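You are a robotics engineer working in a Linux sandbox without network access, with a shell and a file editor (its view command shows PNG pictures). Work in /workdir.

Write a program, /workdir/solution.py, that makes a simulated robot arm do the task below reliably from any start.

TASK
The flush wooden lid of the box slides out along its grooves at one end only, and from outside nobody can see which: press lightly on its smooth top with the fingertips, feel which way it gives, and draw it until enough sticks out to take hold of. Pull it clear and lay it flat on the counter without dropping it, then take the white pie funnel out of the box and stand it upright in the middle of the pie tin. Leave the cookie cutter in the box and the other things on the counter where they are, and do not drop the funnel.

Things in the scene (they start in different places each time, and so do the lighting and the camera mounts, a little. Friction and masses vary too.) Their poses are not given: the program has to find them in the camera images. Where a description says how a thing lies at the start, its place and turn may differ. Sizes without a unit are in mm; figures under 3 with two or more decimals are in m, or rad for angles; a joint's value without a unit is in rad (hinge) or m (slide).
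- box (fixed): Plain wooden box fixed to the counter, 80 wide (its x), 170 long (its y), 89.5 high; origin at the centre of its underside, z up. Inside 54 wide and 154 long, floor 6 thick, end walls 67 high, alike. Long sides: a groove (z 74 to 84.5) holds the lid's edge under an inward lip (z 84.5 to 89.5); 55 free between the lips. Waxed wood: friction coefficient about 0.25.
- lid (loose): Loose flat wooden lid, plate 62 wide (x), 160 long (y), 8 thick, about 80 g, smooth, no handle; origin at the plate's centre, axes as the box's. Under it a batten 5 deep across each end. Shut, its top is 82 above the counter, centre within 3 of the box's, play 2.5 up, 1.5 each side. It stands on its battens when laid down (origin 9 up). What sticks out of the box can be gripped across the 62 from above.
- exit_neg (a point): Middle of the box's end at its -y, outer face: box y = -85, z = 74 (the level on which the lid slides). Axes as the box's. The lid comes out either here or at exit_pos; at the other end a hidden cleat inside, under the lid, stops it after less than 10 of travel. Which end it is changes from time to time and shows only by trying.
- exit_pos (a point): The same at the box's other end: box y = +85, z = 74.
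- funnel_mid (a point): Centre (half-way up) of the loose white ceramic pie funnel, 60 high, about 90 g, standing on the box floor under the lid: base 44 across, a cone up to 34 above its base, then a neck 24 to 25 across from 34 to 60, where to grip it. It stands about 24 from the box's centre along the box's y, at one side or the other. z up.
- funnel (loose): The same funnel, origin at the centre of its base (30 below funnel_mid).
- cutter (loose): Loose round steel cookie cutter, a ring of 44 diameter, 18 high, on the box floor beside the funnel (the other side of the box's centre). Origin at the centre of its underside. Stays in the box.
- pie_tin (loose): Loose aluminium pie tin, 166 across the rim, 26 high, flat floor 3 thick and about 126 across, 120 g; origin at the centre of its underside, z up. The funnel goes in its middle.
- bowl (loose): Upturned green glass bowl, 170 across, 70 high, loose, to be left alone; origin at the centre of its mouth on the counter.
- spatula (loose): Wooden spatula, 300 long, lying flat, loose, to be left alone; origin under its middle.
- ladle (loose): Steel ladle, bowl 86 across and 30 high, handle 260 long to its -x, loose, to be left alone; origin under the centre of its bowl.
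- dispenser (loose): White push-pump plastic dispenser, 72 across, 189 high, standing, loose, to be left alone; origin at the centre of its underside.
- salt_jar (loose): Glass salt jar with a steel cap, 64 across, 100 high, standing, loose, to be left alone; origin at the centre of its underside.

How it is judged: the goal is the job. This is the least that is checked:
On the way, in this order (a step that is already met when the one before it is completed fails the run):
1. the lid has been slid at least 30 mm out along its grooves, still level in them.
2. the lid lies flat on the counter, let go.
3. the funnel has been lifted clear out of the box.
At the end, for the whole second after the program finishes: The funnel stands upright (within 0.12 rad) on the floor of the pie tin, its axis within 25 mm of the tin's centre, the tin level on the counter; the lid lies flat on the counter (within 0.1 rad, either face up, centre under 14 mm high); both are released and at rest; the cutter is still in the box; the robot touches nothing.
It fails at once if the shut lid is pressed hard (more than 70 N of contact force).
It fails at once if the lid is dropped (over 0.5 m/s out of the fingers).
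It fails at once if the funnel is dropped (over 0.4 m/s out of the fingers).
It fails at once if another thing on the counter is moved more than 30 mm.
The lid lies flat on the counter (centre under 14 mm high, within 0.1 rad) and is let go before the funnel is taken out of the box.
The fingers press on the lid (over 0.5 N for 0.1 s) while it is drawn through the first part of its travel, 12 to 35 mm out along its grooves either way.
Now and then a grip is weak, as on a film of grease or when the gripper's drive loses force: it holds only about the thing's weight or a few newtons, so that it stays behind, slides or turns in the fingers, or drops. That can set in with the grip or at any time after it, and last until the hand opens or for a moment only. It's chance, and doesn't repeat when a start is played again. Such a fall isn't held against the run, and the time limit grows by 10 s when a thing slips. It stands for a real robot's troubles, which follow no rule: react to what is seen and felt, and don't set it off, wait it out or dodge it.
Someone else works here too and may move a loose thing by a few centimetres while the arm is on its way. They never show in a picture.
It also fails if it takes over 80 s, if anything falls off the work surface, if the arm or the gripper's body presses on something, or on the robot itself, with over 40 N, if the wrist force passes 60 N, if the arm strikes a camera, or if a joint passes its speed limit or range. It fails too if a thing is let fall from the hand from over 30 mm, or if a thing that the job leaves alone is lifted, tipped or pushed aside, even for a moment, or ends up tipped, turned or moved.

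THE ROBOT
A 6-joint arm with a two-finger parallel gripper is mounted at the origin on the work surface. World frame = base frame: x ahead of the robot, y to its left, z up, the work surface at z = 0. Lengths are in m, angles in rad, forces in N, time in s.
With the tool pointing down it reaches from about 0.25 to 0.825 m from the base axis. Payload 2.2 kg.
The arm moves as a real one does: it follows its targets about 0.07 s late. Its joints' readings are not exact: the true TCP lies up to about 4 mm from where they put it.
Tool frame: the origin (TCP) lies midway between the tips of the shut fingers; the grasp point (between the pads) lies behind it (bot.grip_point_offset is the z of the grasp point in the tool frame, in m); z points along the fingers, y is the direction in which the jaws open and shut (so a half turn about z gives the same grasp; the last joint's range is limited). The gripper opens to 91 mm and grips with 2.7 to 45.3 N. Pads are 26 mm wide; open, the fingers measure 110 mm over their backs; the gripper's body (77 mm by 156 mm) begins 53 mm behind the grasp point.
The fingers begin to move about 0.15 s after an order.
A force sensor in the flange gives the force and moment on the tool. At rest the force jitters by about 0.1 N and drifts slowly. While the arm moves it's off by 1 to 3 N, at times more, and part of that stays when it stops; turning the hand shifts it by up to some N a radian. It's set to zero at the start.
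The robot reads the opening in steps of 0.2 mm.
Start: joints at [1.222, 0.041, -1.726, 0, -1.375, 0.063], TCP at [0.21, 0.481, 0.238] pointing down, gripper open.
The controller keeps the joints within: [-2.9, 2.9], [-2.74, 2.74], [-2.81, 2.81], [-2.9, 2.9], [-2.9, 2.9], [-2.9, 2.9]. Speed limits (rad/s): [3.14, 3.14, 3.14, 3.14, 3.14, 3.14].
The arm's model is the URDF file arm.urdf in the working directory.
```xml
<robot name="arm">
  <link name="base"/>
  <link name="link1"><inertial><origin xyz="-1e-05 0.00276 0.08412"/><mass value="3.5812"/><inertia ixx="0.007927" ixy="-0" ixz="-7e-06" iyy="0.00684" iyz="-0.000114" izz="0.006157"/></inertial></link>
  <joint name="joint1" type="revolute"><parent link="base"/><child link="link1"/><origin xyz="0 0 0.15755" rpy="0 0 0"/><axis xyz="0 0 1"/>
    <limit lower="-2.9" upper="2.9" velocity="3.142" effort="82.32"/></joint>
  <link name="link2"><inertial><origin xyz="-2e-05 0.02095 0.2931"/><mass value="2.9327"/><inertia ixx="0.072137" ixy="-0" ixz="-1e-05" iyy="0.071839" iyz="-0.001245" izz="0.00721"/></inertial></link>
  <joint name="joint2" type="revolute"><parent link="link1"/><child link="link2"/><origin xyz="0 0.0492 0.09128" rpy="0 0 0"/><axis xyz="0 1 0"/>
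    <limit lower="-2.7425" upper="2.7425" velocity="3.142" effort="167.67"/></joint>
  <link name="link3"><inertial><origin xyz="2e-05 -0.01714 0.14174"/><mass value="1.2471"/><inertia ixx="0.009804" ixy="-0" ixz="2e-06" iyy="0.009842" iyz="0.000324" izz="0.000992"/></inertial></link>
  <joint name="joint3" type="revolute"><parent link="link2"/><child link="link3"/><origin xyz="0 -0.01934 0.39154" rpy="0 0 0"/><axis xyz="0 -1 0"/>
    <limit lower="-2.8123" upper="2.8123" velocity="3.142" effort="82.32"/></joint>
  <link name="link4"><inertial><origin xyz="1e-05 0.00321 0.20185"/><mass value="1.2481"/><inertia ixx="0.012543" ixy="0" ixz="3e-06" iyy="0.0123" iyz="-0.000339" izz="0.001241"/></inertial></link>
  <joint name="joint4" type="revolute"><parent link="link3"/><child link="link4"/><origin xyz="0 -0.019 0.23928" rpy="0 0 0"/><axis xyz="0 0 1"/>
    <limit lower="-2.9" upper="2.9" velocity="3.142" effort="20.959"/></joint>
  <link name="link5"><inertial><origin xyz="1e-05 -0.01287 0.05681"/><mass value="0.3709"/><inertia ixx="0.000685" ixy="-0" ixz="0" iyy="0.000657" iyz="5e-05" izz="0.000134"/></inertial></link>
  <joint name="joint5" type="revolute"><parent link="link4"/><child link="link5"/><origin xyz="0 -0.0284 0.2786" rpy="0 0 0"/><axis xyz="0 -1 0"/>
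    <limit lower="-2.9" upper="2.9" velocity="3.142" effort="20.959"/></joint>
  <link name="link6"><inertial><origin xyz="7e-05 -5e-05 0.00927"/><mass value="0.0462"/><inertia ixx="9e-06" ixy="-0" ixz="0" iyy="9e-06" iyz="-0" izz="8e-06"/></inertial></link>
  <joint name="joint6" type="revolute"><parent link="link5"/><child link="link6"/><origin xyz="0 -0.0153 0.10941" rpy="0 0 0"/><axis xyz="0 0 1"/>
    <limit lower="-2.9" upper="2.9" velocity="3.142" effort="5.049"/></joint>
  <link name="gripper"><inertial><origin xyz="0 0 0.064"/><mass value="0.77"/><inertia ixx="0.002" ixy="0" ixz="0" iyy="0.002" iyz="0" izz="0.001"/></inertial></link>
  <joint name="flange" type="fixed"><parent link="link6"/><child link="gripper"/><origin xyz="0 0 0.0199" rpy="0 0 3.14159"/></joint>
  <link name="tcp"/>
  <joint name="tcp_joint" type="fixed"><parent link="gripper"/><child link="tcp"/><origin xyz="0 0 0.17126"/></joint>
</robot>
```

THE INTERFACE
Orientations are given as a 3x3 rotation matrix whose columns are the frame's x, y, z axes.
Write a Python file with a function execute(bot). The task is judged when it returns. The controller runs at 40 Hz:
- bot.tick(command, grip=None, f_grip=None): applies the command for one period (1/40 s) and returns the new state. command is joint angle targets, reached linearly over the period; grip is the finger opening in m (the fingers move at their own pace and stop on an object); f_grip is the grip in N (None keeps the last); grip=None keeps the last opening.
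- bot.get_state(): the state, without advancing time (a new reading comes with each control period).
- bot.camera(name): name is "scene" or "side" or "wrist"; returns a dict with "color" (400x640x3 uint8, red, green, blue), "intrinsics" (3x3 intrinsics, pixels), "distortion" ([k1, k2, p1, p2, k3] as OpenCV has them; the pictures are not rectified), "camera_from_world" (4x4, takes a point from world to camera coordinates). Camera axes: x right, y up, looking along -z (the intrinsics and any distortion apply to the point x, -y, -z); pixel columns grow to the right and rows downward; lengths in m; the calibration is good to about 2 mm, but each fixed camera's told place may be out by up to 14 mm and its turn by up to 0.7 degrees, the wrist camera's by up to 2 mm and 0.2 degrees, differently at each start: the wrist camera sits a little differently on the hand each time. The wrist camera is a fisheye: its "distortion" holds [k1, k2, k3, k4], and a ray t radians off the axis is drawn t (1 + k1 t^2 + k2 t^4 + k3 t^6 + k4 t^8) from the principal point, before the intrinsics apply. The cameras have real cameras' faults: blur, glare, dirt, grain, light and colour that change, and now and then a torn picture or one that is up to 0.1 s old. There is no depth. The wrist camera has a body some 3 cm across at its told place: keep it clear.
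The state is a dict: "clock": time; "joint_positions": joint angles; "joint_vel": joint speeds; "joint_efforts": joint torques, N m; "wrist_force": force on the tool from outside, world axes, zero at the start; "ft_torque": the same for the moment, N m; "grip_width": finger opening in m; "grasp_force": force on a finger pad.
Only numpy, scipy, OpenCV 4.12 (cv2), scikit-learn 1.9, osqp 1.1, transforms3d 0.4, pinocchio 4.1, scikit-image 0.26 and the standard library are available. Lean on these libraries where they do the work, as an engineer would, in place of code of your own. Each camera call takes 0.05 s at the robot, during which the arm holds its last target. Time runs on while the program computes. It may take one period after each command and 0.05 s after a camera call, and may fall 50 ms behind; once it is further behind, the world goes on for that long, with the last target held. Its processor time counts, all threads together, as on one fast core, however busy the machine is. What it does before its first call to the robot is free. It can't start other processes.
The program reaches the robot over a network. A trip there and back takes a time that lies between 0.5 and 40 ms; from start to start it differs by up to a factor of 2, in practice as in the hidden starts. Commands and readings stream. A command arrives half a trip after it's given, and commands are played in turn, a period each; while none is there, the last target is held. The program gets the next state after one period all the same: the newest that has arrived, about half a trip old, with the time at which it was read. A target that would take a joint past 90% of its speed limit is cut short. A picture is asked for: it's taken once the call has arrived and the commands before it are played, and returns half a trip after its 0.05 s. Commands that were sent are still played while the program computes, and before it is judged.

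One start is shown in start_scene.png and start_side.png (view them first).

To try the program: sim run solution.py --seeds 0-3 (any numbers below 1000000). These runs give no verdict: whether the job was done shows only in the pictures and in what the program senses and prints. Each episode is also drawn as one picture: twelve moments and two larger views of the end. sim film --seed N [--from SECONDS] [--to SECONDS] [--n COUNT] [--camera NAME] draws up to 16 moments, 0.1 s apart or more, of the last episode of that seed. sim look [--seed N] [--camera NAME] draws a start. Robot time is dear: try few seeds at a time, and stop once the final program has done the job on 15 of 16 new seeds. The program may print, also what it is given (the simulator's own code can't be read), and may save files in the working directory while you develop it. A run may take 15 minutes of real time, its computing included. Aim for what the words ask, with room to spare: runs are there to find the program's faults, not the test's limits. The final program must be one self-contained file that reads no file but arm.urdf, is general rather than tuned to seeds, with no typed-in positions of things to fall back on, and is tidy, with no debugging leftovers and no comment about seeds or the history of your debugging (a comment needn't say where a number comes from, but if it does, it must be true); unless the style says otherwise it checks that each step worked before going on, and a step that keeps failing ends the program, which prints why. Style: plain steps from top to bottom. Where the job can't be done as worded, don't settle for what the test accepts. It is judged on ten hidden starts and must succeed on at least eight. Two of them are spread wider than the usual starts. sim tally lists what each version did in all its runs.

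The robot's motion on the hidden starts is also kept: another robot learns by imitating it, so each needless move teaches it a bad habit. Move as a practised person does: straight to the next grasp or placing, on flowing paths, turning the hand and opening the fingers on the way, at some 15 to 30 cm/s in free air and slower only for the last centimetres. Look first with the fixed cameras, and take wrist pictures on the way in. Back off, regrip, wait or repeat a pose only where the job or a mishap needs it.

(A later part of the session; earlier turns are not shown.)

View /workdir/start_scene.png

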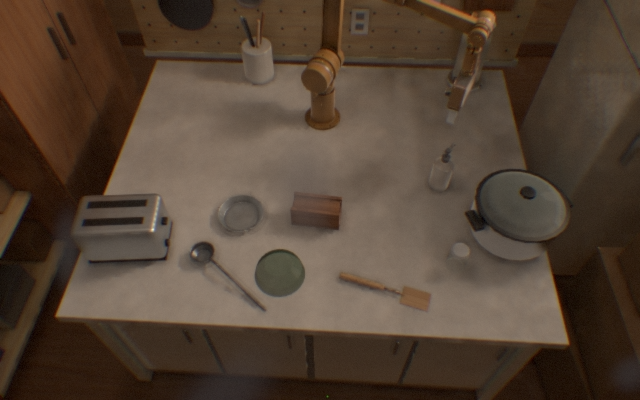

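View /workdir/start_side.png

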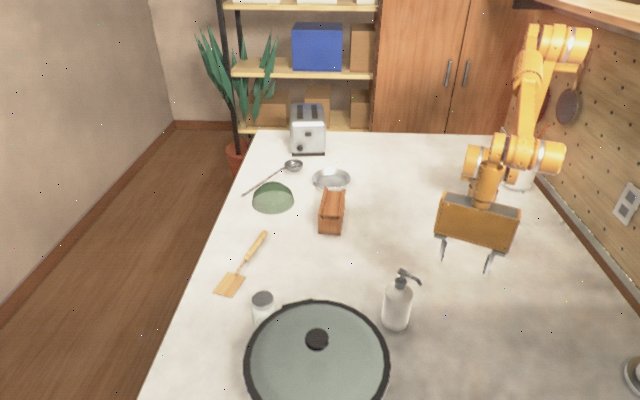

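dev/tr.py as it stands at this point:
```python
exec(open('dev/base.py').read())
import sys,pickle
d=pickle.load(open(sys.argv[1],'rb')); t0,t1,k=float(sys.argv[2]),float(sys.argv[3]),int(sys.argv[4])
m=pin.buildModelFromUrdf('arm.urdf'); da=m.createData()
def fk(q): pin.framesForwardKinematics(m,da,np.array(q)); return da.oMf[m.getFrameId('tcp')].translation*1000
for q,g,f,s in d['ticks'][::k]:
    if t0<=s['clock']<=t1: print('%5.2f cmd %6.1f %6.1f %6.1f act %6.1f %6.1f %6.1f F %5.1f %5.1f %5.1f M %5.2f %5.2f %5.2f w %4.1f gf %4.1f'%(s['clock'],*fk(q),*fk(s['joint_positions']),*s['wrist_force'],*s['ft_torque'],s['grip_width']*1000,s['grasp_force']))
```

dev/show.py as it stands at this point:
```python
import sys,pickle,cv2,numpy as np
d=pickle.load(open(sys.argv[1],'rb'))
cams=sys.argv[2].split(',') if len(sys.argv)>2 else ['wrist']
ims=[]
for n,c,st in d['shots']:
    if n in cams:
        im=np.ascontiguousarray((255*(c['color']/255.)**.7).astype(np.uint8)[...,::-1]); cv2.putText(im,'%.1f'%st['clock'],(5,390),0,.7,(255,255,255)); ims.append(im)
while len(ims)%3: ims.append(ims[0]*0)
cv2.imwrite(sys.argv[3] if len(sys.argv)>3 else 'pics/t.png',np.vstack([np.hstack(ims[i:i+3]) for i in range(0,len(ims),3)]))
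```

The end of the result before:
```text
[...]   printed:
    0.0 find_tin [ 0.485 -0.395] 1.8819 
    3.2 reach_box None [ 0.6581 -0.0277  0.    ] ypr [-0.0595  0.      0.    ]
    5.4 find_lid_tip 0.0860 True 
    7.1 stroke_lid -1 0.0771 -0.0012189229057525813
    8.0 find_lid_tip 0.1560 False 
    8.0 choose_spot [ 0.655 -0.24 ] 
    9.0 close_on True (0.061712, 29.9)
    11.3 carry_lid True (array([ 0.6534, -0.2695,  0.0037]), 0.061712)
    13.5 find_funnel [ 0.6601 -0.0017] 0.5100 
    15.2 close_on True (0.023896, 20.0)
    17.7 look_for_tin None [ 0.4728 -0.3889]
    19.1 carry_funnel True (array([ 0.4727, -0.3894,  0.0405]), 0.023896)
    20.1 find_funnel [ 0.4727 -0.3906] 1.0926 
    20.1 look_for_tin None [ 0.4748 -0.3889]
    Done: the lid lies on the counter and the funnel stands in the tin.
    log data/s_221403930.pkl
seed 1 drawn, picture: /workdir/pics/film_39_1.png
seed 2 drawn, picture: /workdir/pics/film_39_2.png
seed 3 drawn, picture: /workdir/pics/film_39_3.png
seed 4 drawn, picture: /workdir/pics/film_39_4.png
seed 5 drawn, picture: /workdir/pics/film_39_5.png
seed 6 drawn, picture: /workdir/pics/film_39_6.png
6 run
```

```bash
cd /workdir; f=data/s_221367347.pkl; python dev/tr.py $f 8.6 9.5 1; echo; python dev/tr.py $f 12.6 14.6 3; echo; python dev/tr.py $f 15.6 17 1; python dev/show.py $f wrist; echo; python dev/tr.py data/s_221373082.pkl 11.5 12.9 1
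```

View /workdir/pics/t.png

```text
 8.62 cmd  617.9  -29.5   71.3 act  617.7  -30.3   71.0 F  -0.3  -0.7  -0.6 M  0.00 -0.00 -0.01 w 79.6 gf  0.0
 8.64 cmd  617.9  -29.5   71.3 act  617.8  -30.3   71.0 F   0.0  -1.0  -0.1 M  0.00  0.00 -0.01 w 78.2 gf  0.0
 8.67 cmd  617.9  -29.5   71.3 act  617.8  -30.3   71.0 F   0.1  -0.6   0.0 M  0.00 -0.02 -0.01 w 76.3 gf  0.0
 8.69 cmd  617.9  -29.5   71.3 act  617.8  -30.3   71.0 F  -0.4  -0.7  -0.3 M  0.02  0.02 -0.01 w 74.0 gf  0.0
 8.72 cmd  617.9  -29.5   71.3 act  617.9  -30.3   71.0 F   0.0  -0.6  -0.2 M  0.00 -0.00 -0.02 w 71.5 gf  0.0
 8.74 cmd  617.9  -29.5   71.3 act  617.9  -30.3   71.0 F   0.0  -0.7  -0.4 M -0.02  0.01 -0.02 w 68.9 gf  0.0
 8.77 cmd  617.9  -29.4   71.3 act  617.9  -30.2   71.0 F  -0.3  -0.7  -0.5 M -0.01  0.00 -0.01 w 66.1 gf  0.0
 8.79 cmd  617.9  -29.4   71.3 act  617.9  -30.1   71.0 F   0.2  -0.8   0.0 M  0.02 -0.01 -0.01 w 63.6 gf  0.0
 8.82 cmd  617.9  -29.4   71.4 act  617.9  -30.0   71.0 F   0.0  -1.0   0.0 M -0.04  0.05 -0.04 w 61.7 gf 30.0
 8.84 cmd  617.9  -29.4   71.4 act  617.9  -29.9   71.0 F   0.2  -0.8   0.2 M -0.03 -0.01 -0.01 w 61.7 gf 30.0
 8.87 cmd  617.9  -29.4   71.4 act  617.9  -29.8   71.0 F   0.3  -0.6   0.3 M -0.03  0.01 -0.01 w 61.7 gf 30.0
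 8.89 cmd  617.8  -29.5   71.4 act  617.9  -29.7   71.0 F   0.2  -0.6   0.1 M -0.04  0.00  0.00 w 61.7 gf 30.0
 8.92 cmd  617.8  -29.5   71.5 act  617.9  -29.7   71.0 F   0.3  -1.0  -0.1 M -0.04 -0.01 -0.01 w 61.7 gf 30.0
 8.94 cmd  617.8  -29.8   71.5 act  617.9  -29.6   71.0 F   0.4  -0.7  -0.1 M -0.03  0.00  0.00 w 61.7 gf 30.0
 8.97 cmd  617.7  -30.2   71.5 act  617.9  -29.6   71.0 F   0.4  -0.6  -0.2 M -0.01  0.01 -0.02 w 61.7 gf 30.0
 8.99 cmd  617.5  -30.9   71.5 act  617.9  -29.6   71.0 F   0.3  -0.5   0.0 M -0.02 -0.00  0.00 w 61.7 gf 30.0
 9.02 cmd  617.3  -32.0   71.6 act  617.9  -29.6   71.0 F   0.4  -0.7  -0.1 M -0.00 -0.04 -0.02 w 61.7 gf 22.5
 9.04 cmd  617.0  -33.5   71.6 act  617.9  -29.6   71.0 F   0.8  -0.7   0.1 M -0.00 -0.06 -0.03 w 61.9 gf  9.5
 9.07 cmd  617.0  -33.5   71.6 act  617.7  -29.7   70.9 F   0.5   0.4   1.7 M  0.13 -0.09 -0.03 w 61.9 gf 20.0
 9.09 cmd  617.0  -33.5   71.6 act  617.6  -30.0   70.8 F   0.7   0.7   4.0 M  0.26 -0.13 -0.02 w 61.9 gf 20.0
 9.12 cmd  617.0  -33.5   71.6 act  617.5  -30.2   70.8 F   0.8   1.5   5.5 M  0.33 -0.12 -0.01 w 61.9 gf 20.0
 9.14 cmd  617.0  -33.5   71.6 act  617.5  -30.3   70.8 F   0.7   1.1   4.8 M  0.32 -0.11 -0.03 w 61.9 gf 20.0
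 9.17 cmd  617.0  -33.5   71.6 act  617.5  -30.4   70.8 F   0.5   1.2   4.9 M  0.33 -0.09 -0.02 w 61.9 gf 20.0
 9.19 cmd  617.0  -33.5   71.6 act  617.5  -30.4   70.8 F   0.6   1.2   4.9 M  0.35 -0.08 -0.00 w 61.9 gf 20.0
 9.22 cmd  617.0  -33.5   71.6 act  617.4  -30.5   70.7 F   1.1  -0.5   0.5 M -0.03 -0.07 -0.01 w 62.2 gf  0.0
 9.24 cmd  617.0  -33.5   71.6 act  617.1  -30.7   70.4 F   0.4  -0.2  -1.0 M  0.01  0.01  0.01 w 63.6 gf  0.0
 9.27 cmd  617.0  -33.5   71.6 act  616.8  -30.9   70.1 F   0.7  -0.3   0.1 M  0.01  0.00  0.01 w 65.7 gf  0.0
 9.29 cmd  617.0  -33.5   71.6 act  616.4  -31.2   69.8 F   0.3  -0.5  -0.6 M  0.01  0.02  0.01 w 68.0 gf  0.0
 9.32 cmd  617.0  -33.5   71.6 act  616.2  -31.4   69.6 F  -0.1  -0.4  -0.2 M -0.00  0.01 -0.01 w 70.3 gf  0.0
 9.34 cmd  617.0  -33.5   71.6 act  616.0  -31.6   69.5 F   0.4  -0.1   0.0 M  0.01  0.00  0.00 w 73.1 gf  0.0
 9.37 cmd  617.0  -33.5   71.7 act  615.9  -31.8   69.4 F   0.1   0.2  -0.1 M  0.00  0.03 -0.01 w 75.6 gf  0.0
 9.39 cmd  617.0  -33.4   72.0 act  615.9  -32.0   69.4 F   0.3  -0.2   0.2 M -0.00  0.00  0.01 w 77.5 gf  0.0
 9.42 cmd  617.0  -33.4   72.5 act  615.9  -32.2   69.4 F  -0.2  -0.3  -0.2 M -0.02  0.00  0.01 w 78.4 gf  0.0
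 9.44 cmd  617.0  -33.4   73.3 act  615.9  -32.4   69.6 F   0.3  -0.4   0.0 M -0.02 -0.01  0.01 w 79.1 gf  0.0
 9.47 cmd  617.0  -33.3   74.6 act  616.0  -32.5   70.0 F   0.1  -0.2  -0.1 M -0.01  0.00 -0.00 w 79.6 gf  0.0
 9.49 cmd  616.9  -33.2   76.3 act  616.2  -32.6   70.5 F  -0.1  -0.5  -0.3 M  0.00 -0.01 -0.02 w 79.6 gf  0.0

12.64 cmd  618.1  -29.7  112.0 act  618.4  -30.3  115.2 F  -0.5  -0.7   0.7 M  0.00 -0.01 -0.01 w 80.0 gf  0.0
12.72 cmd  618.3  -29.7  106.0 act  619.2  -30.2  112.8 F   0.4  -0.5   1.0 M -0.01  0.01 -0.00 w 80.0 gf  0.0
12.79 cmd  618.5  -29.7   98.9 act  619.3  -30.1  106.9 F  -0.0   0.1   0.5 M  0.00 -0.00 -0.00 w 80.0 gf  0.0
12.87 cmd  618.7  -29.7   91.8 act  619.0  -30.0   99.1 F  -0.1   0.6   0.7 M  0.01  0.00 -0.01 w 80.0 gf  0.0
12.94 cmd  618.9  -29.7   84.7 act  618.7  -29.9   91.3 F   0.2  -0.2   0.2 M  0.02  0.02  0.00 w 80.0 gf  0.0
13.02 cmd  619.0  -29.7   77.6 act  618.8  -29.9   83.8 F   0.1   0.0  -0.3 M -0.02 -0.00  0.00 w 80.0 gf  0.0
13.09 cmd  619.2  -29.7   71.6 act  618.9  -29.9   76.8 F   0.2  -0.2   0.2 M -0.02 -0.01 -0.02 w 80.0 gf  0.0
13.17 cmd  619.3  -29.7   68.0 act  618.9  -29.8   70.7 F   0.1  -0.3   0.5 M -0.02 -0.01 -0.00 w 80.0 gf  0.0
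13.24 cmd  619.3  -29.7   66.9 act  618.8  -29.8   67.0 F  -0.2  -0.1  -0.6 M  0.01  0.01  0.01 w 80.0 gf  0.0
13.32 cmd  619.3  -29.7   66.8 act  618.9  -29.8   66.1 F   0.2   0.2   0.2 M -0.01 -0.01  0.00 w 79.6 gf  0.0
13.39 cmd  619.4  -29.7   66.9 act  619.0  -29.8   66.1 F   0.1  -0.0   0.3 M -0.02 -0.01  0.00 w 74.0 gf  0.0
13.47 cmd  619.4  -29.7   66.9 act  619.0  -29.8   66.1 F  -0.2  -0.1   0.2 M -0.00 -0.01  0.00 w 66.1 gf  0.0
13.54 cmd  619.4  -29.7   67.0 act  619.0  -29.8   66.1 F  -0.2  -0.1   0.3 M -0.02 -0.01  0.00 w 61.7 gf 30.0
13.62 cmd  619.3  -29.8   67.0 act  619.0  -29.8   66.1 F   0.0  -0.1   0.3 M -0.00 -0.02  0.01 w 61.7 gf 30.0
13.69 cmd  619.0  -31.2   67.1 act  619.0  -29.8   66.1 F  -0.0  -0.2   0.2 M -0.01 -0.03  0.00 w 61.7 gf 30.0
13.77 cmd  618.1  -35.4   67.4 act  619.0  -29.9   66.1 F   0.4   0.8  -0.3 M  0.07  0.00  0.00 w 61.7 gf 30.0
13.84 cmd  616.5  -42.6   67.8 act  618.4  -32.7   65.9 F   1.1   0.7   1.9 M  0.23 -0.06 -0.00 w 61.7 gf 30.0
13.92 cmd  614.6  -51.1   68.3 act  616.6  -39.8   65.9 F   1.0   0.5  -1.1 M  0.02  0.01 -0.00 w 61.7 gf 30.0
13.99 cmd  612.7  -59.6   68.7 act  614.2  -49.1   66.2 F  -0.4   0.2  -1.3 M -0.04  0.01 -0.00 w 61.7 gf 30.0
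14.07 cmd  610.7  -68.2   69.0 act  612.0  -58.6   66.9 F   0.7   0.3  -2.2 M -0.13 -0.02 -0.01 w 61.7 gf 30.0
14.14 cmd  608.9  -76.7   69.2 act  610.0  -67.8   67.5 F   1.0   0.5  -1.6 M -0.15 -0.00 -0.02 w 61.7 gf 30.0
14.22 cmd  607.0  -85.3   69.5 act  608.2  -76.6   68.2 F  -0.0   0.9  -3.2 M -0.13  0.02  0.01 w 61.7 gf 30.0
14.29 cmd  605.0  -93.8   69.7 act  606.5  -85.3   68.8 F   0.1   1.0  -3.1 M -0.13  0.05  0.00 w 61.7 gf 30.0
14.37 cmd  603.1 -102.4   69.9 act  604.6  -93.9   69.2 F   0.8  -0.1  -2.6 M -0.12  0.05  0.00 w 61.7 gf 30.0
14.44 cmd  601.3 -110.9   70.2 act  602.8 -102.9   69.6 F   0.1   0.1  -2.1 M -0.15  0.06  0.00 w 61.7 gf 30.0
14.52 cmd  599.2 -119.4   70.5 act  601.1 -111.6   70.1 F   0.2   0.2  -1.3 M -0.02 -0.00 -0.01 w 61.7 gf 30.0
14.59 cmd  595.5 -127.6   70.5 act  599.4 -120.3   70.9 F   0.4   1.0  -0.1 M -0.03 -0.03  0.01 w 61.7 gf 30.0

15.62 cmd  465.6 -195.6   22.4 act  466.7 -196.5   32.4 F   0.4  -0.5  -0.1 M -0.03 -0.00  0.01 w 61.7 gf 30.0
15.64 cmd  465.6 -195.6   20.1 act  466.8 -196.5   29.9 F   0.2  -0.2   0.1 M -0.03  0.00 -0.01 w 61.7 gf 30.0
15.67 cmd  465.6 -195.6   17.9 act  466.9 -196.5   27.3 F   0.9   0.4  -0.3 M -0.02  0.01  0.01 w 61.7 gf 30.0
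15.69 cmd  465.6 -195.6   15.8 act  466.8 -196.5   24.6 F   0.2  -0.2  -0.3 M -0.01  0.00 -0.03 w 61.7 gf 30.0
15.72 cmd  465.6 -195.6   14.0 act  466.6 -196.5   21.9 F   0.4  -0.5  -1.0 M -0.01 -0.01  0.00 w 61.7 gf 30.0
15.74 cmd  465.6 -195.6   12.5 act  466.4 -196.4   19.3 F   0.2   0.2  -0.7 M -0.03 -0.01 -0.01 w 61.7 gf 30.0
15.77 cmd  465.6 -195.6   11.3 act  466.2 -196.3   16.9 F   0.5   1.2  -0.3 M -0.02  0.01  0.01 w 61.7 gf 30.0
15.79 cmd  465.6 -195.6   10.4 act  465.9 -196.2   14.7 F  -0.6   0.4  -0.6 M -0.02 -0.01  0.01 w 61.7 gf 30.0
15.82 cmd  465.6 -195.6    9.8 act  465.6 -196.1   12.9 F  -0.3   1.0  -1.0 M -0.02  0.01  0.01 w 61.7 gf 30.0
15.84 cmd  465.6 -195.6    9.3 act  465.4 -196.0   11.4 F  -0.2   0.4  -0.8 M -0.04  0.00 -0.00 w 61.7 gf 30.0
15.87 cmd  465.6 -195.6    8.9 act  465.3 -196.0   10.2 F  -0.1   0.8  -0.6 M -0.01 -0.00 -0.00 w 61.7 gf 30.0
15.89 cmd  465.6 -195.6    8.6 act  465.2 -195.9    9.4 F   0.2   0.5  -0.5 M -0.04  0.00  0.02 w 61.7 gf 30.0
15.92 cmd  465.6 -195.6    8.3 act  465.2 -196.0    8.9 F  -0.3   0.9  -0.3 M -0.01 -0.00  0.01 w 61.7 gf 30.0
15.94 cmd  465.6 -195.6    7.9 act  465.2 -196.0    8.6 F   0.1   0.7  -0.3 M -0.01 -0.00  0.01 w 61.7 gf 30.0
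15.97 cmd  465.6 -195.6    7.5 act  465.3 -196.1    8.3 F   0.3   0.0  -0.2 M -0.04 -0.01  0.00 w 61.7 gf 30.0
15.99 cmd  465.6 -195.6    7.0 act  465.4 -196.2    8.1 F  -0.1  -0.0   0.3 M -0.04 -0.00  0.01 w 61.7 gf 30.0
16.02 cmd  465.6 -195.6    6.5 act  465.6 -196.3    7.9 F   0.0  -0.3   0.6 M -0.01 -0.02  0.01 w 61.7 gf 30.0
16.04 cmd  465.6 -195.6    6.0 act  465.7 -196.4    7.6 F  -0.3   0.0   0.3 M -0.03 -0.02  0.01 w 61.7 gf 30.0
16.07 cmd  465.6 -195.6    5.5 act  465.8 -196.4    7.3 F  -0.2   0.3   0.1 M -0.02 -0.00 -0.01 w 61.7 gf 30.0
16.09 cmd  465.6 -195.6    5.0 act  465.9 -196.5    6.9 F  -0.2   0.5   0.2 M -0.01 -0.01  0.00 w 61.7 gf 30.0
16.12 cmd  465.6 -195.6    4.5 act  466.0 -196.5    6.5 F  -0.3   0.2   0.1 M -0.02 -0.01  0.00 w 61.7 gf 30.0
16.14 cmd  465.6 -195.6    4.0 act  466.1 -196.5    6.1 F  -0.2   0.2  -0.2 M -0.02  0.00 -0.01 w 61.7 gf 30.0
16.17 cmd  465.6 -195.6    3.5 act  466.1 -196.5    5.6 F   0.4  -0.2  -0.1 M -0.02 -0.04 -0.00 w 61.7 gf 30.0
16.19 cmd  465.6 -195.6    3.0 act  466.0 -196.5    5.0 F   0.8   0.3  -0.2 M -0.04 -0.01  0.02 w 61.7 gf 30.0
16.22 cmd  465.6 -195.6    2.5 act  465.8 -196.4    4.3 F   0.5  -0.6  -0.1 M -0.03 -0.02 -0.02 w 61.7 gf 30.0
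16.24 cmd  465.6 -195.6    2.0 act  465.6 -196.3    3.7 F   0.7  -0.5  -0.8 M -0.01  0.02  0.00 w 61.7 gf 30.0
16.27 cmd  465.6 -195.6    1.5 act  465.4 -196.3    3.0 F   0.7  -0.5  -1.0 M  0.00  0.02 -0.00 w 61.7 gf 30.0
16.29 cmd  465.6 -195.6    1.0 act  465.3 -196.2    2.5 F   0.7  -0.3  -0.8 M -0.01  0.01  0.00 w 61.7 gf 30.0
16.32 cmd  465.6 -195.6    0.5 act  465.3 -196.2    1.9 F   0.4  -0.1  -0.6 M -0.02  0.03  0.00 w 61.7 gf 30.0
16.34 cmd  465.6 -195.6    0.0 act  465.2 -196.2    1.4 F   0.2  -0.4  -0.6 M -0.02  0.01 -0.00 w 61.7 gf 30.0
16.37 cmd  465.6 -195.6   -0.5 act  465.2 -196.2    0.8 F   0.4  -0.2  -0.6 M -0.02  0.01  0.00 w 61.7 gf 30.0
16.39 cmd  465.6 -195.6   -1.0 act  465.3 -196.2    0.3 F   0.2  -0.5  -0.9 M -0.00  0.02 -0.01 w 61.7 gf 30.0
16.42 cmd  465.6 -195.6   -1.5 act  465.3 -196.2   -0.2 F   0.5  -0.1  -0.8 M -0.02  0.02 -0.00 w 61.7 gf 30.0
16.44 cmd  465.6 -195.6   -2.0 act  465.3 -196.2   -0.7 F   0.6   0.3  -1.1 M -0.03  0.02  0.00 w 61.7 gf 30.0
16.47 cmd  465.6 -195.6   -2.5 act  465.3 -196.2   -0.9 F  -4.0   2.0   7.3 M  0.35  0.70  0.03 w 61.7 gf 35.2
16.49 cmd  465.6 -195.6   -2.5 act  465.3 -196.2   -0.9 F  -6.8   3.7  21.6 M  0.55  0.59  0.07 w 61.7 gf 35.5
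16.52 cmd  465.6 -195.6   -2.5 act  465.3 -196.2   -0.9 F  -7.0   3.8  22.1 M  0.56  0.66  0.08 w 61.7 gf 35.7
16.54 cmd  465.6 -195.6   -2.5 act  465.3 -196.2   -0.9 F  -7.2   3.5  21.4 M  0.53  0.71  0.07 w 61.7 gf 35.2
16.57 cmd  465.6 -195.6   -2.5 act  465.3 -196.2   -0.9 F  -6.9   3.6  21.9 M  0.53  0.68  0.05 w 61.7 gf 35.5
16.59 cmd  465.6 -195.6   -2.5 act  465.3 -196.2   -0.9 F  -6.9   3.7  21.7 M  0.54  0.70  0.08 w 61.7 gf 35.4
16.62 cmd  465.6 -195.6   -2.5 act  465.3 -196.2   -0.9 F  -7.4   3.7  21.5 M  0.53  0.70  0.08 w 61.7 gf 35.4
16.64 cmd  465.6 -195.6   -2.5 act  465.1 -196.2   -0.9 F -11.5   4.7  26.5 M  0.72  1.38  0.06 w 62.2 gf 13.2
16.67 cmd  465.6 -195.6   -2.5 act  464.5 -196.1   -0.9 F -23.0   7.5  37.9 M  1.16  3.14  0.09 w 63.6 gf 19.3
16.69 cmd  465.6 -195.6   -2.5 act  463.6 -195.9   -0.8 F -27.3   7.5  44.6 M  1.20  3.65  0.06 w 65.4 gf 22.4
16.72 cmd  465.6 -195.6   -2.5 act  462.6 -195.7   -0.7 F -33.3   9.7  54.0 M  1.59  4.47  0.10 w 67.5 gf 27.1

11.51 cmd  392.7 -198.0   40.6 act  402.0 -199.6   47.1 F   1.4   1.6  -1.4 M -0.02  0.07 -0.02 w 61.7 gf 29.9
11.53 cmd  391.5 -197.9   38.6 act  399.0 -199.4   45.8 F   0.7   1.2  -0.6 M  0.01  0.09 -0.03 w 61.7 gf 29.9
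11.56 cmd  390.8 -197.9   36.5 act  396.7 -199.3   44.3 F   0.4   2.2  -0.5 M -0.01  0.07 -0.01 w 61.7 gf 29.9
11.58 cmd  390.4 -197.9   34.2 act  395.0 -199.3   42.5 F   1.1   2.4  -0.6 M -0.02  0.04 -0.02 w 61.7 gf 29.9
11.61 cmd  390.3 -197.9   31.9 act  393.7 -199.2   40.5 F   0.5   2.1  -2.0 M -0.02  0.05 -0.01 w 61.7 gf 29.9
11.63 cmd  390.3 -197.9   29.5 act  393.1 -199.2   38.8 F   0.4   1.9  -0.6 M -0.01  0.04 -0.02 w 61.7 gf 29.9
11.66 cmd  390.3 -197.9   27.1 act  392.9 -199.2   36.9 F   0.7   1.3  -0.7 M -0.01  0.05 -0.02 w 61.7 gf 29.9
11.68 cmd  390.3 -197.9   24.8 act  392.9 -199.2   34.9 F   0.8   1.1  -0.9 M -0.03 -0.02 -0.01 w 61.7 gf 29.9
11.71 cmd  390.3 -197.9   22.4 act  392.9 -199.3   32.6 F   1.3   1.4  -1.1 M -0.03  0.01 -0.01 w 61.7 gf 29.9
11.73 cmd  390.3 -197.9   20.1 act  392.9 -199.3   30.1 F   2.0   1.8  -1.2 M -0.02 -0.01 -0.03 w 61.7 gf 29.9
11.76 cmd  390.3 -197.9   17.9 act  392.8 -199.2   27.5 F   1.9   2.1  -1.0 M -0.03 -0.01 -0.03 w 61.7 gf 29.9
11.78 cmd  390.3 -197.9   15.8 act  392.6 -199.1   24.8 F   1.6   1.8  -1.2 M -0.03 -0.02 -0.01 w 61.7 gf 29.9
11.81 cmd  390.3 -197.9   14.1 act  392.3 -199.0   22.1 F   1.2   1.7  -1.1 M -0.03 -0.02 -0.02 w 61.7 gf 29.9
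11.83 cmd  390.3 -197.9   12.5 act  392.0 -198.9   19.5 F   1.5   1.3  -0.1 M  0.01 -0.01 -0.02 w 61.7 gf 29.9
11.86 cmd  390.3 -197.9   11.3 act  391.6 -198.7   17.1 F   1.3   1.6  -0.8 M -0.01  0.00 -0.04 w 61.7 gf 29.9
11.88 cmd  390.3 -197.9   10.4 act  391.3 -198.6   15.0 F   1.5   2.4  -1.1 M -0.02 -0.02 -0.03 w 61.7 gf 29.9
11.91 cmd  390.3 -197.9    9.8 act  390.9 -198.4   13.1 F   1.5   2.3  -1.2 M -0.01 -0.01 -0.03 w 61.7 gf 29.9
11.93 cmd  390.3 -197.9    9.3 act  390.6 -198.3   11.6 F   1.7   1.7  -1.0 M -0.00 -0.02 -0.02 w 61.7 gf 29.9
11.96 cmd  390.3 -197.9    8.9 act  390.4 -198.2   10.5 F   1.8   1.9  -0.9 M -0.01 -0.01 -0.03 w 61.7 gf 29.9
11.98 cmd  390.3 -197.9    8.6 act  390.2 -198.2    9.7 F   1.7   1.5  -1.2 M -0.01 -0.01 -0.02 w 61.7 gf 29.9
12.01 cmd  390.3 -197.9    8.3 act  390.2 -198.1    9.1 F   1.8   1.5  -1.1 M -0.02  0.00 -0.04 w 61.7 gf 29.9
12.03 cmd  390.3 -197.9    7.9 act  390.2 -198.1    8.8 F   1.9   1.5  -0.9 M -0.01 -0.00 -0.02 w 61.7 gf 29.9
12.06 cmd  390.3 -197.9    7.5 act  390.3 -198.2    8.5 F   1.6   1.8  -0.5 M -0.00 -0.01 -0.03 w 61.7 gf 29.9
12.08 cmd  390.3 -197.9    7.0 act  390.4 -198.2    8.3 F   1.7   1.5  -0.8 M -0.01 -0.02 -0.01 w 61.7 gf 29.9
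12.11 cmd  390.3 -197.9    6.5 act  390.5 -198.3    8.0 F   1.5   1.5  -0.8 M -0.00 -0.00 -0.02 w 61.7 gf 29.9
12.13 cmd  390.3 -197.9    6.0 act  390.6 -198.3    7.7 F   1.5   1.6  -0.7 M -0.00 -0.01 -0.03 w 61.7 gf 29.9
12.16 cmd  390.3 -197.9    5.5 act  390.6 -198.3    7.3 F   1.9   1.8  -0.7 M -0.01 -0.00 -0.02 w 61.7 gf 29.9
12.18 cmd  390.3 -197.9    5.0 act  390.7 -198.3    6.9 F   1.6   1.7  -0.9 M  0.00  0.00 -0.02 w 61.7 gf 29.9
12.21 cmd  390.3 -197.9    4.5 act  390.6 -198.3    6.4 F   1.6   2.1  -0.6 M -0.01 -0.02 -0.03 w 61.7 gf 29.9
12.23 cmd  390.3 -197.9    4.0 act  390.6 -198.3    5.9 F   1.1   2.4  -0.5 M -0.00 -0.01 -0.02 w 61.7 gf 29.9
12.26 cmd  390.3 -197.9    3.5 act  390.5 -198.3    5.3 F   1.3   2.3  -0.6 M -0.02 -0.02 -0.02 w 61.7 gf 29.9
12.28 cmd  390.3 -197.9    3.0 act  390.5 -198.2    4.8 F   1.3   2.0  -0.5 M  0.01 -0.02 -0.03 w 61.7 gf 29.9
12.31 cmd  390.3 -197.9    2.5 act  390.4 -198.2    4.2 F   1.5   2.2   0.4 M  0.00 -0.02 -0.02 w 61.7 gf 29.9
12.33 cmd  390.3 -197.9    2.0 act  390.4 -198.2    3.7 F   1.1   1.7   2.6 M -0.09  0.11 -0.09 w 61.7 gf 29.9
12.36 cmd  390.3 -197.9    2.0 act  390.4 -198.2    3.3 F   0.7   2.3   1.7 M -0.04  0.11 -0.03 w 61.7 gf 20.0
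12.38 cmd  390.3 -197.9    2.0 act  390.4 -198.3    2.9 F   1.1   2.1   1.7 M -0.03  0.05 -0.02 w 61.9 gf 20.0
12.41 cmd  390.3 -197.9    2.0 act  390.5 -198.4    2.7 F   0.2   2.7   9.1 M  0.13  0.26 -0.02 w 61.9 gf 20.0
12.43 cmd  390.3 -197.9    2.0 act  390.5 -198.4    2.7 F  -0.3   3.7  12.1 M  0.30  0.27 -0.03 w 61.9 gf 20.0
12.46 cmd  390.3 -197.9    2.0 act  390.5 -198.4    2.7 F  -0.4   3.9  12.2 M  0.36  0.27 -0.04 w 61.9 gf 20.0
12.48 cmd  390.3 -197.9    2.0 act  390.5 -198.4    2.7 F  -0.3   4.0  12.3 M  0.34  0.28 -0.06 w 61.9 gf 20.0
12.51 cmd  390.3 -197.9    2.0 act  390.4 -198.4    2.5 F   1.9   1.5   1.3 M -0.02 -0.07 -0.02 w 62.2 gf  0.0
12.53 cmd  390.3 -197.9    2.0 act  390.4 -198.3    2.4 F   0.8   2.0   0.6 M  0.04  0.02 -0.02 w 63.6 gf  0.0
12.56 cmd  390.3 -197.9    2.0 act  390.4 -198.4    2.3 F   1.5   1.7   0.6 M  0.02 -0.02 -0.00 w 65.7 gf  0.0
12.58 cmd  390.3 -197.9    2.0 act  390.4 -198.3    2.2 F   1.2   2.3   0.4 M  0.03  0.01 -0.02 w 68.0 gf  0.0
12.61 cmd  390.3 -197.9    2.0 act  390.4 -198.4    2.2 F   1.4   2.1   1.1 M  0.01 -0.01 -0.02 w 70.3 gf  0.0
12.63 cmd  390.3 -197.9    2.1 act  390.4 -198.3    2.2 F   0.9   2.3   0.9 M  0.05  0.02 -0.01 w 73.1 gf  0.0
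12.66 cmd  390.3 -197.9    2.3 act  390.4 -198.3    2.2 F   1.1   2.1   0.9 M  0.01 -0.01 -0.01 w 75.6 gf  0.0
12.68 cmd  390.3 -197.9    2.8 act  390.4 -198.3    2.2 F   1.1   2.3   0.7 M  0.04  0.03 -0.02 w 77.5 gf  0.0
12.71 cmd  390.3 -197.9    3.8 act  390.4 -198.3    2.2 F   1.4   2.1   1.2 M  0.00 -0.02 -0.02 w 78.4 gf  0.0
12.73 cmd  390.3 -197.9    5.5 act  390.4 -198.3    2.2 F   1.0   2.2   1.0 M  0.01  0.01 -0.02 w 79.1 gf  0.0
12.76 cmd  390.3 -197.9    8.0 act  390.4 -198.3    2.2 F   1.0   2.5   0.8 M  0.02  0.00  0.00 w 79.6 gf  0.0
12.78 cmd  390.3 -197.9   11.4 act  390.4 -198.3    2.4 F   1.3   2.0  -0.4 M -0.01 -0.04 -0.02 w 79.6 gf  0.0
12.81 cmd  390.3 -197.9   15.7 act  389.8 -198.1    3.4 F   2.0   2.2  -0.7 M -0.02 -0.07 -0.03 w 79.8 gf  0.0
12.83 cmd  390.3 -197.9   20.9 act  388.7 -197.6    5.1 F   2.4   1.7  -1.2 M  0.00 -0.02 -0.05 w 79.8 gf  0.0
12.86 cmd  390.3 -198.0   26.7 act  387.5 -197.1    7.8 F   1.3   2.3  -1.3 M  0.00 -0.01 -0.02 w 80.0 gf  0.0
12.88 cmd  390.3 -198.0   33.0 act  386.3 -196.7   11.3 F   2.0   1.9  -1.3 M -0.01 -0.01 -0.02 w 80.0 gf  0.0
```

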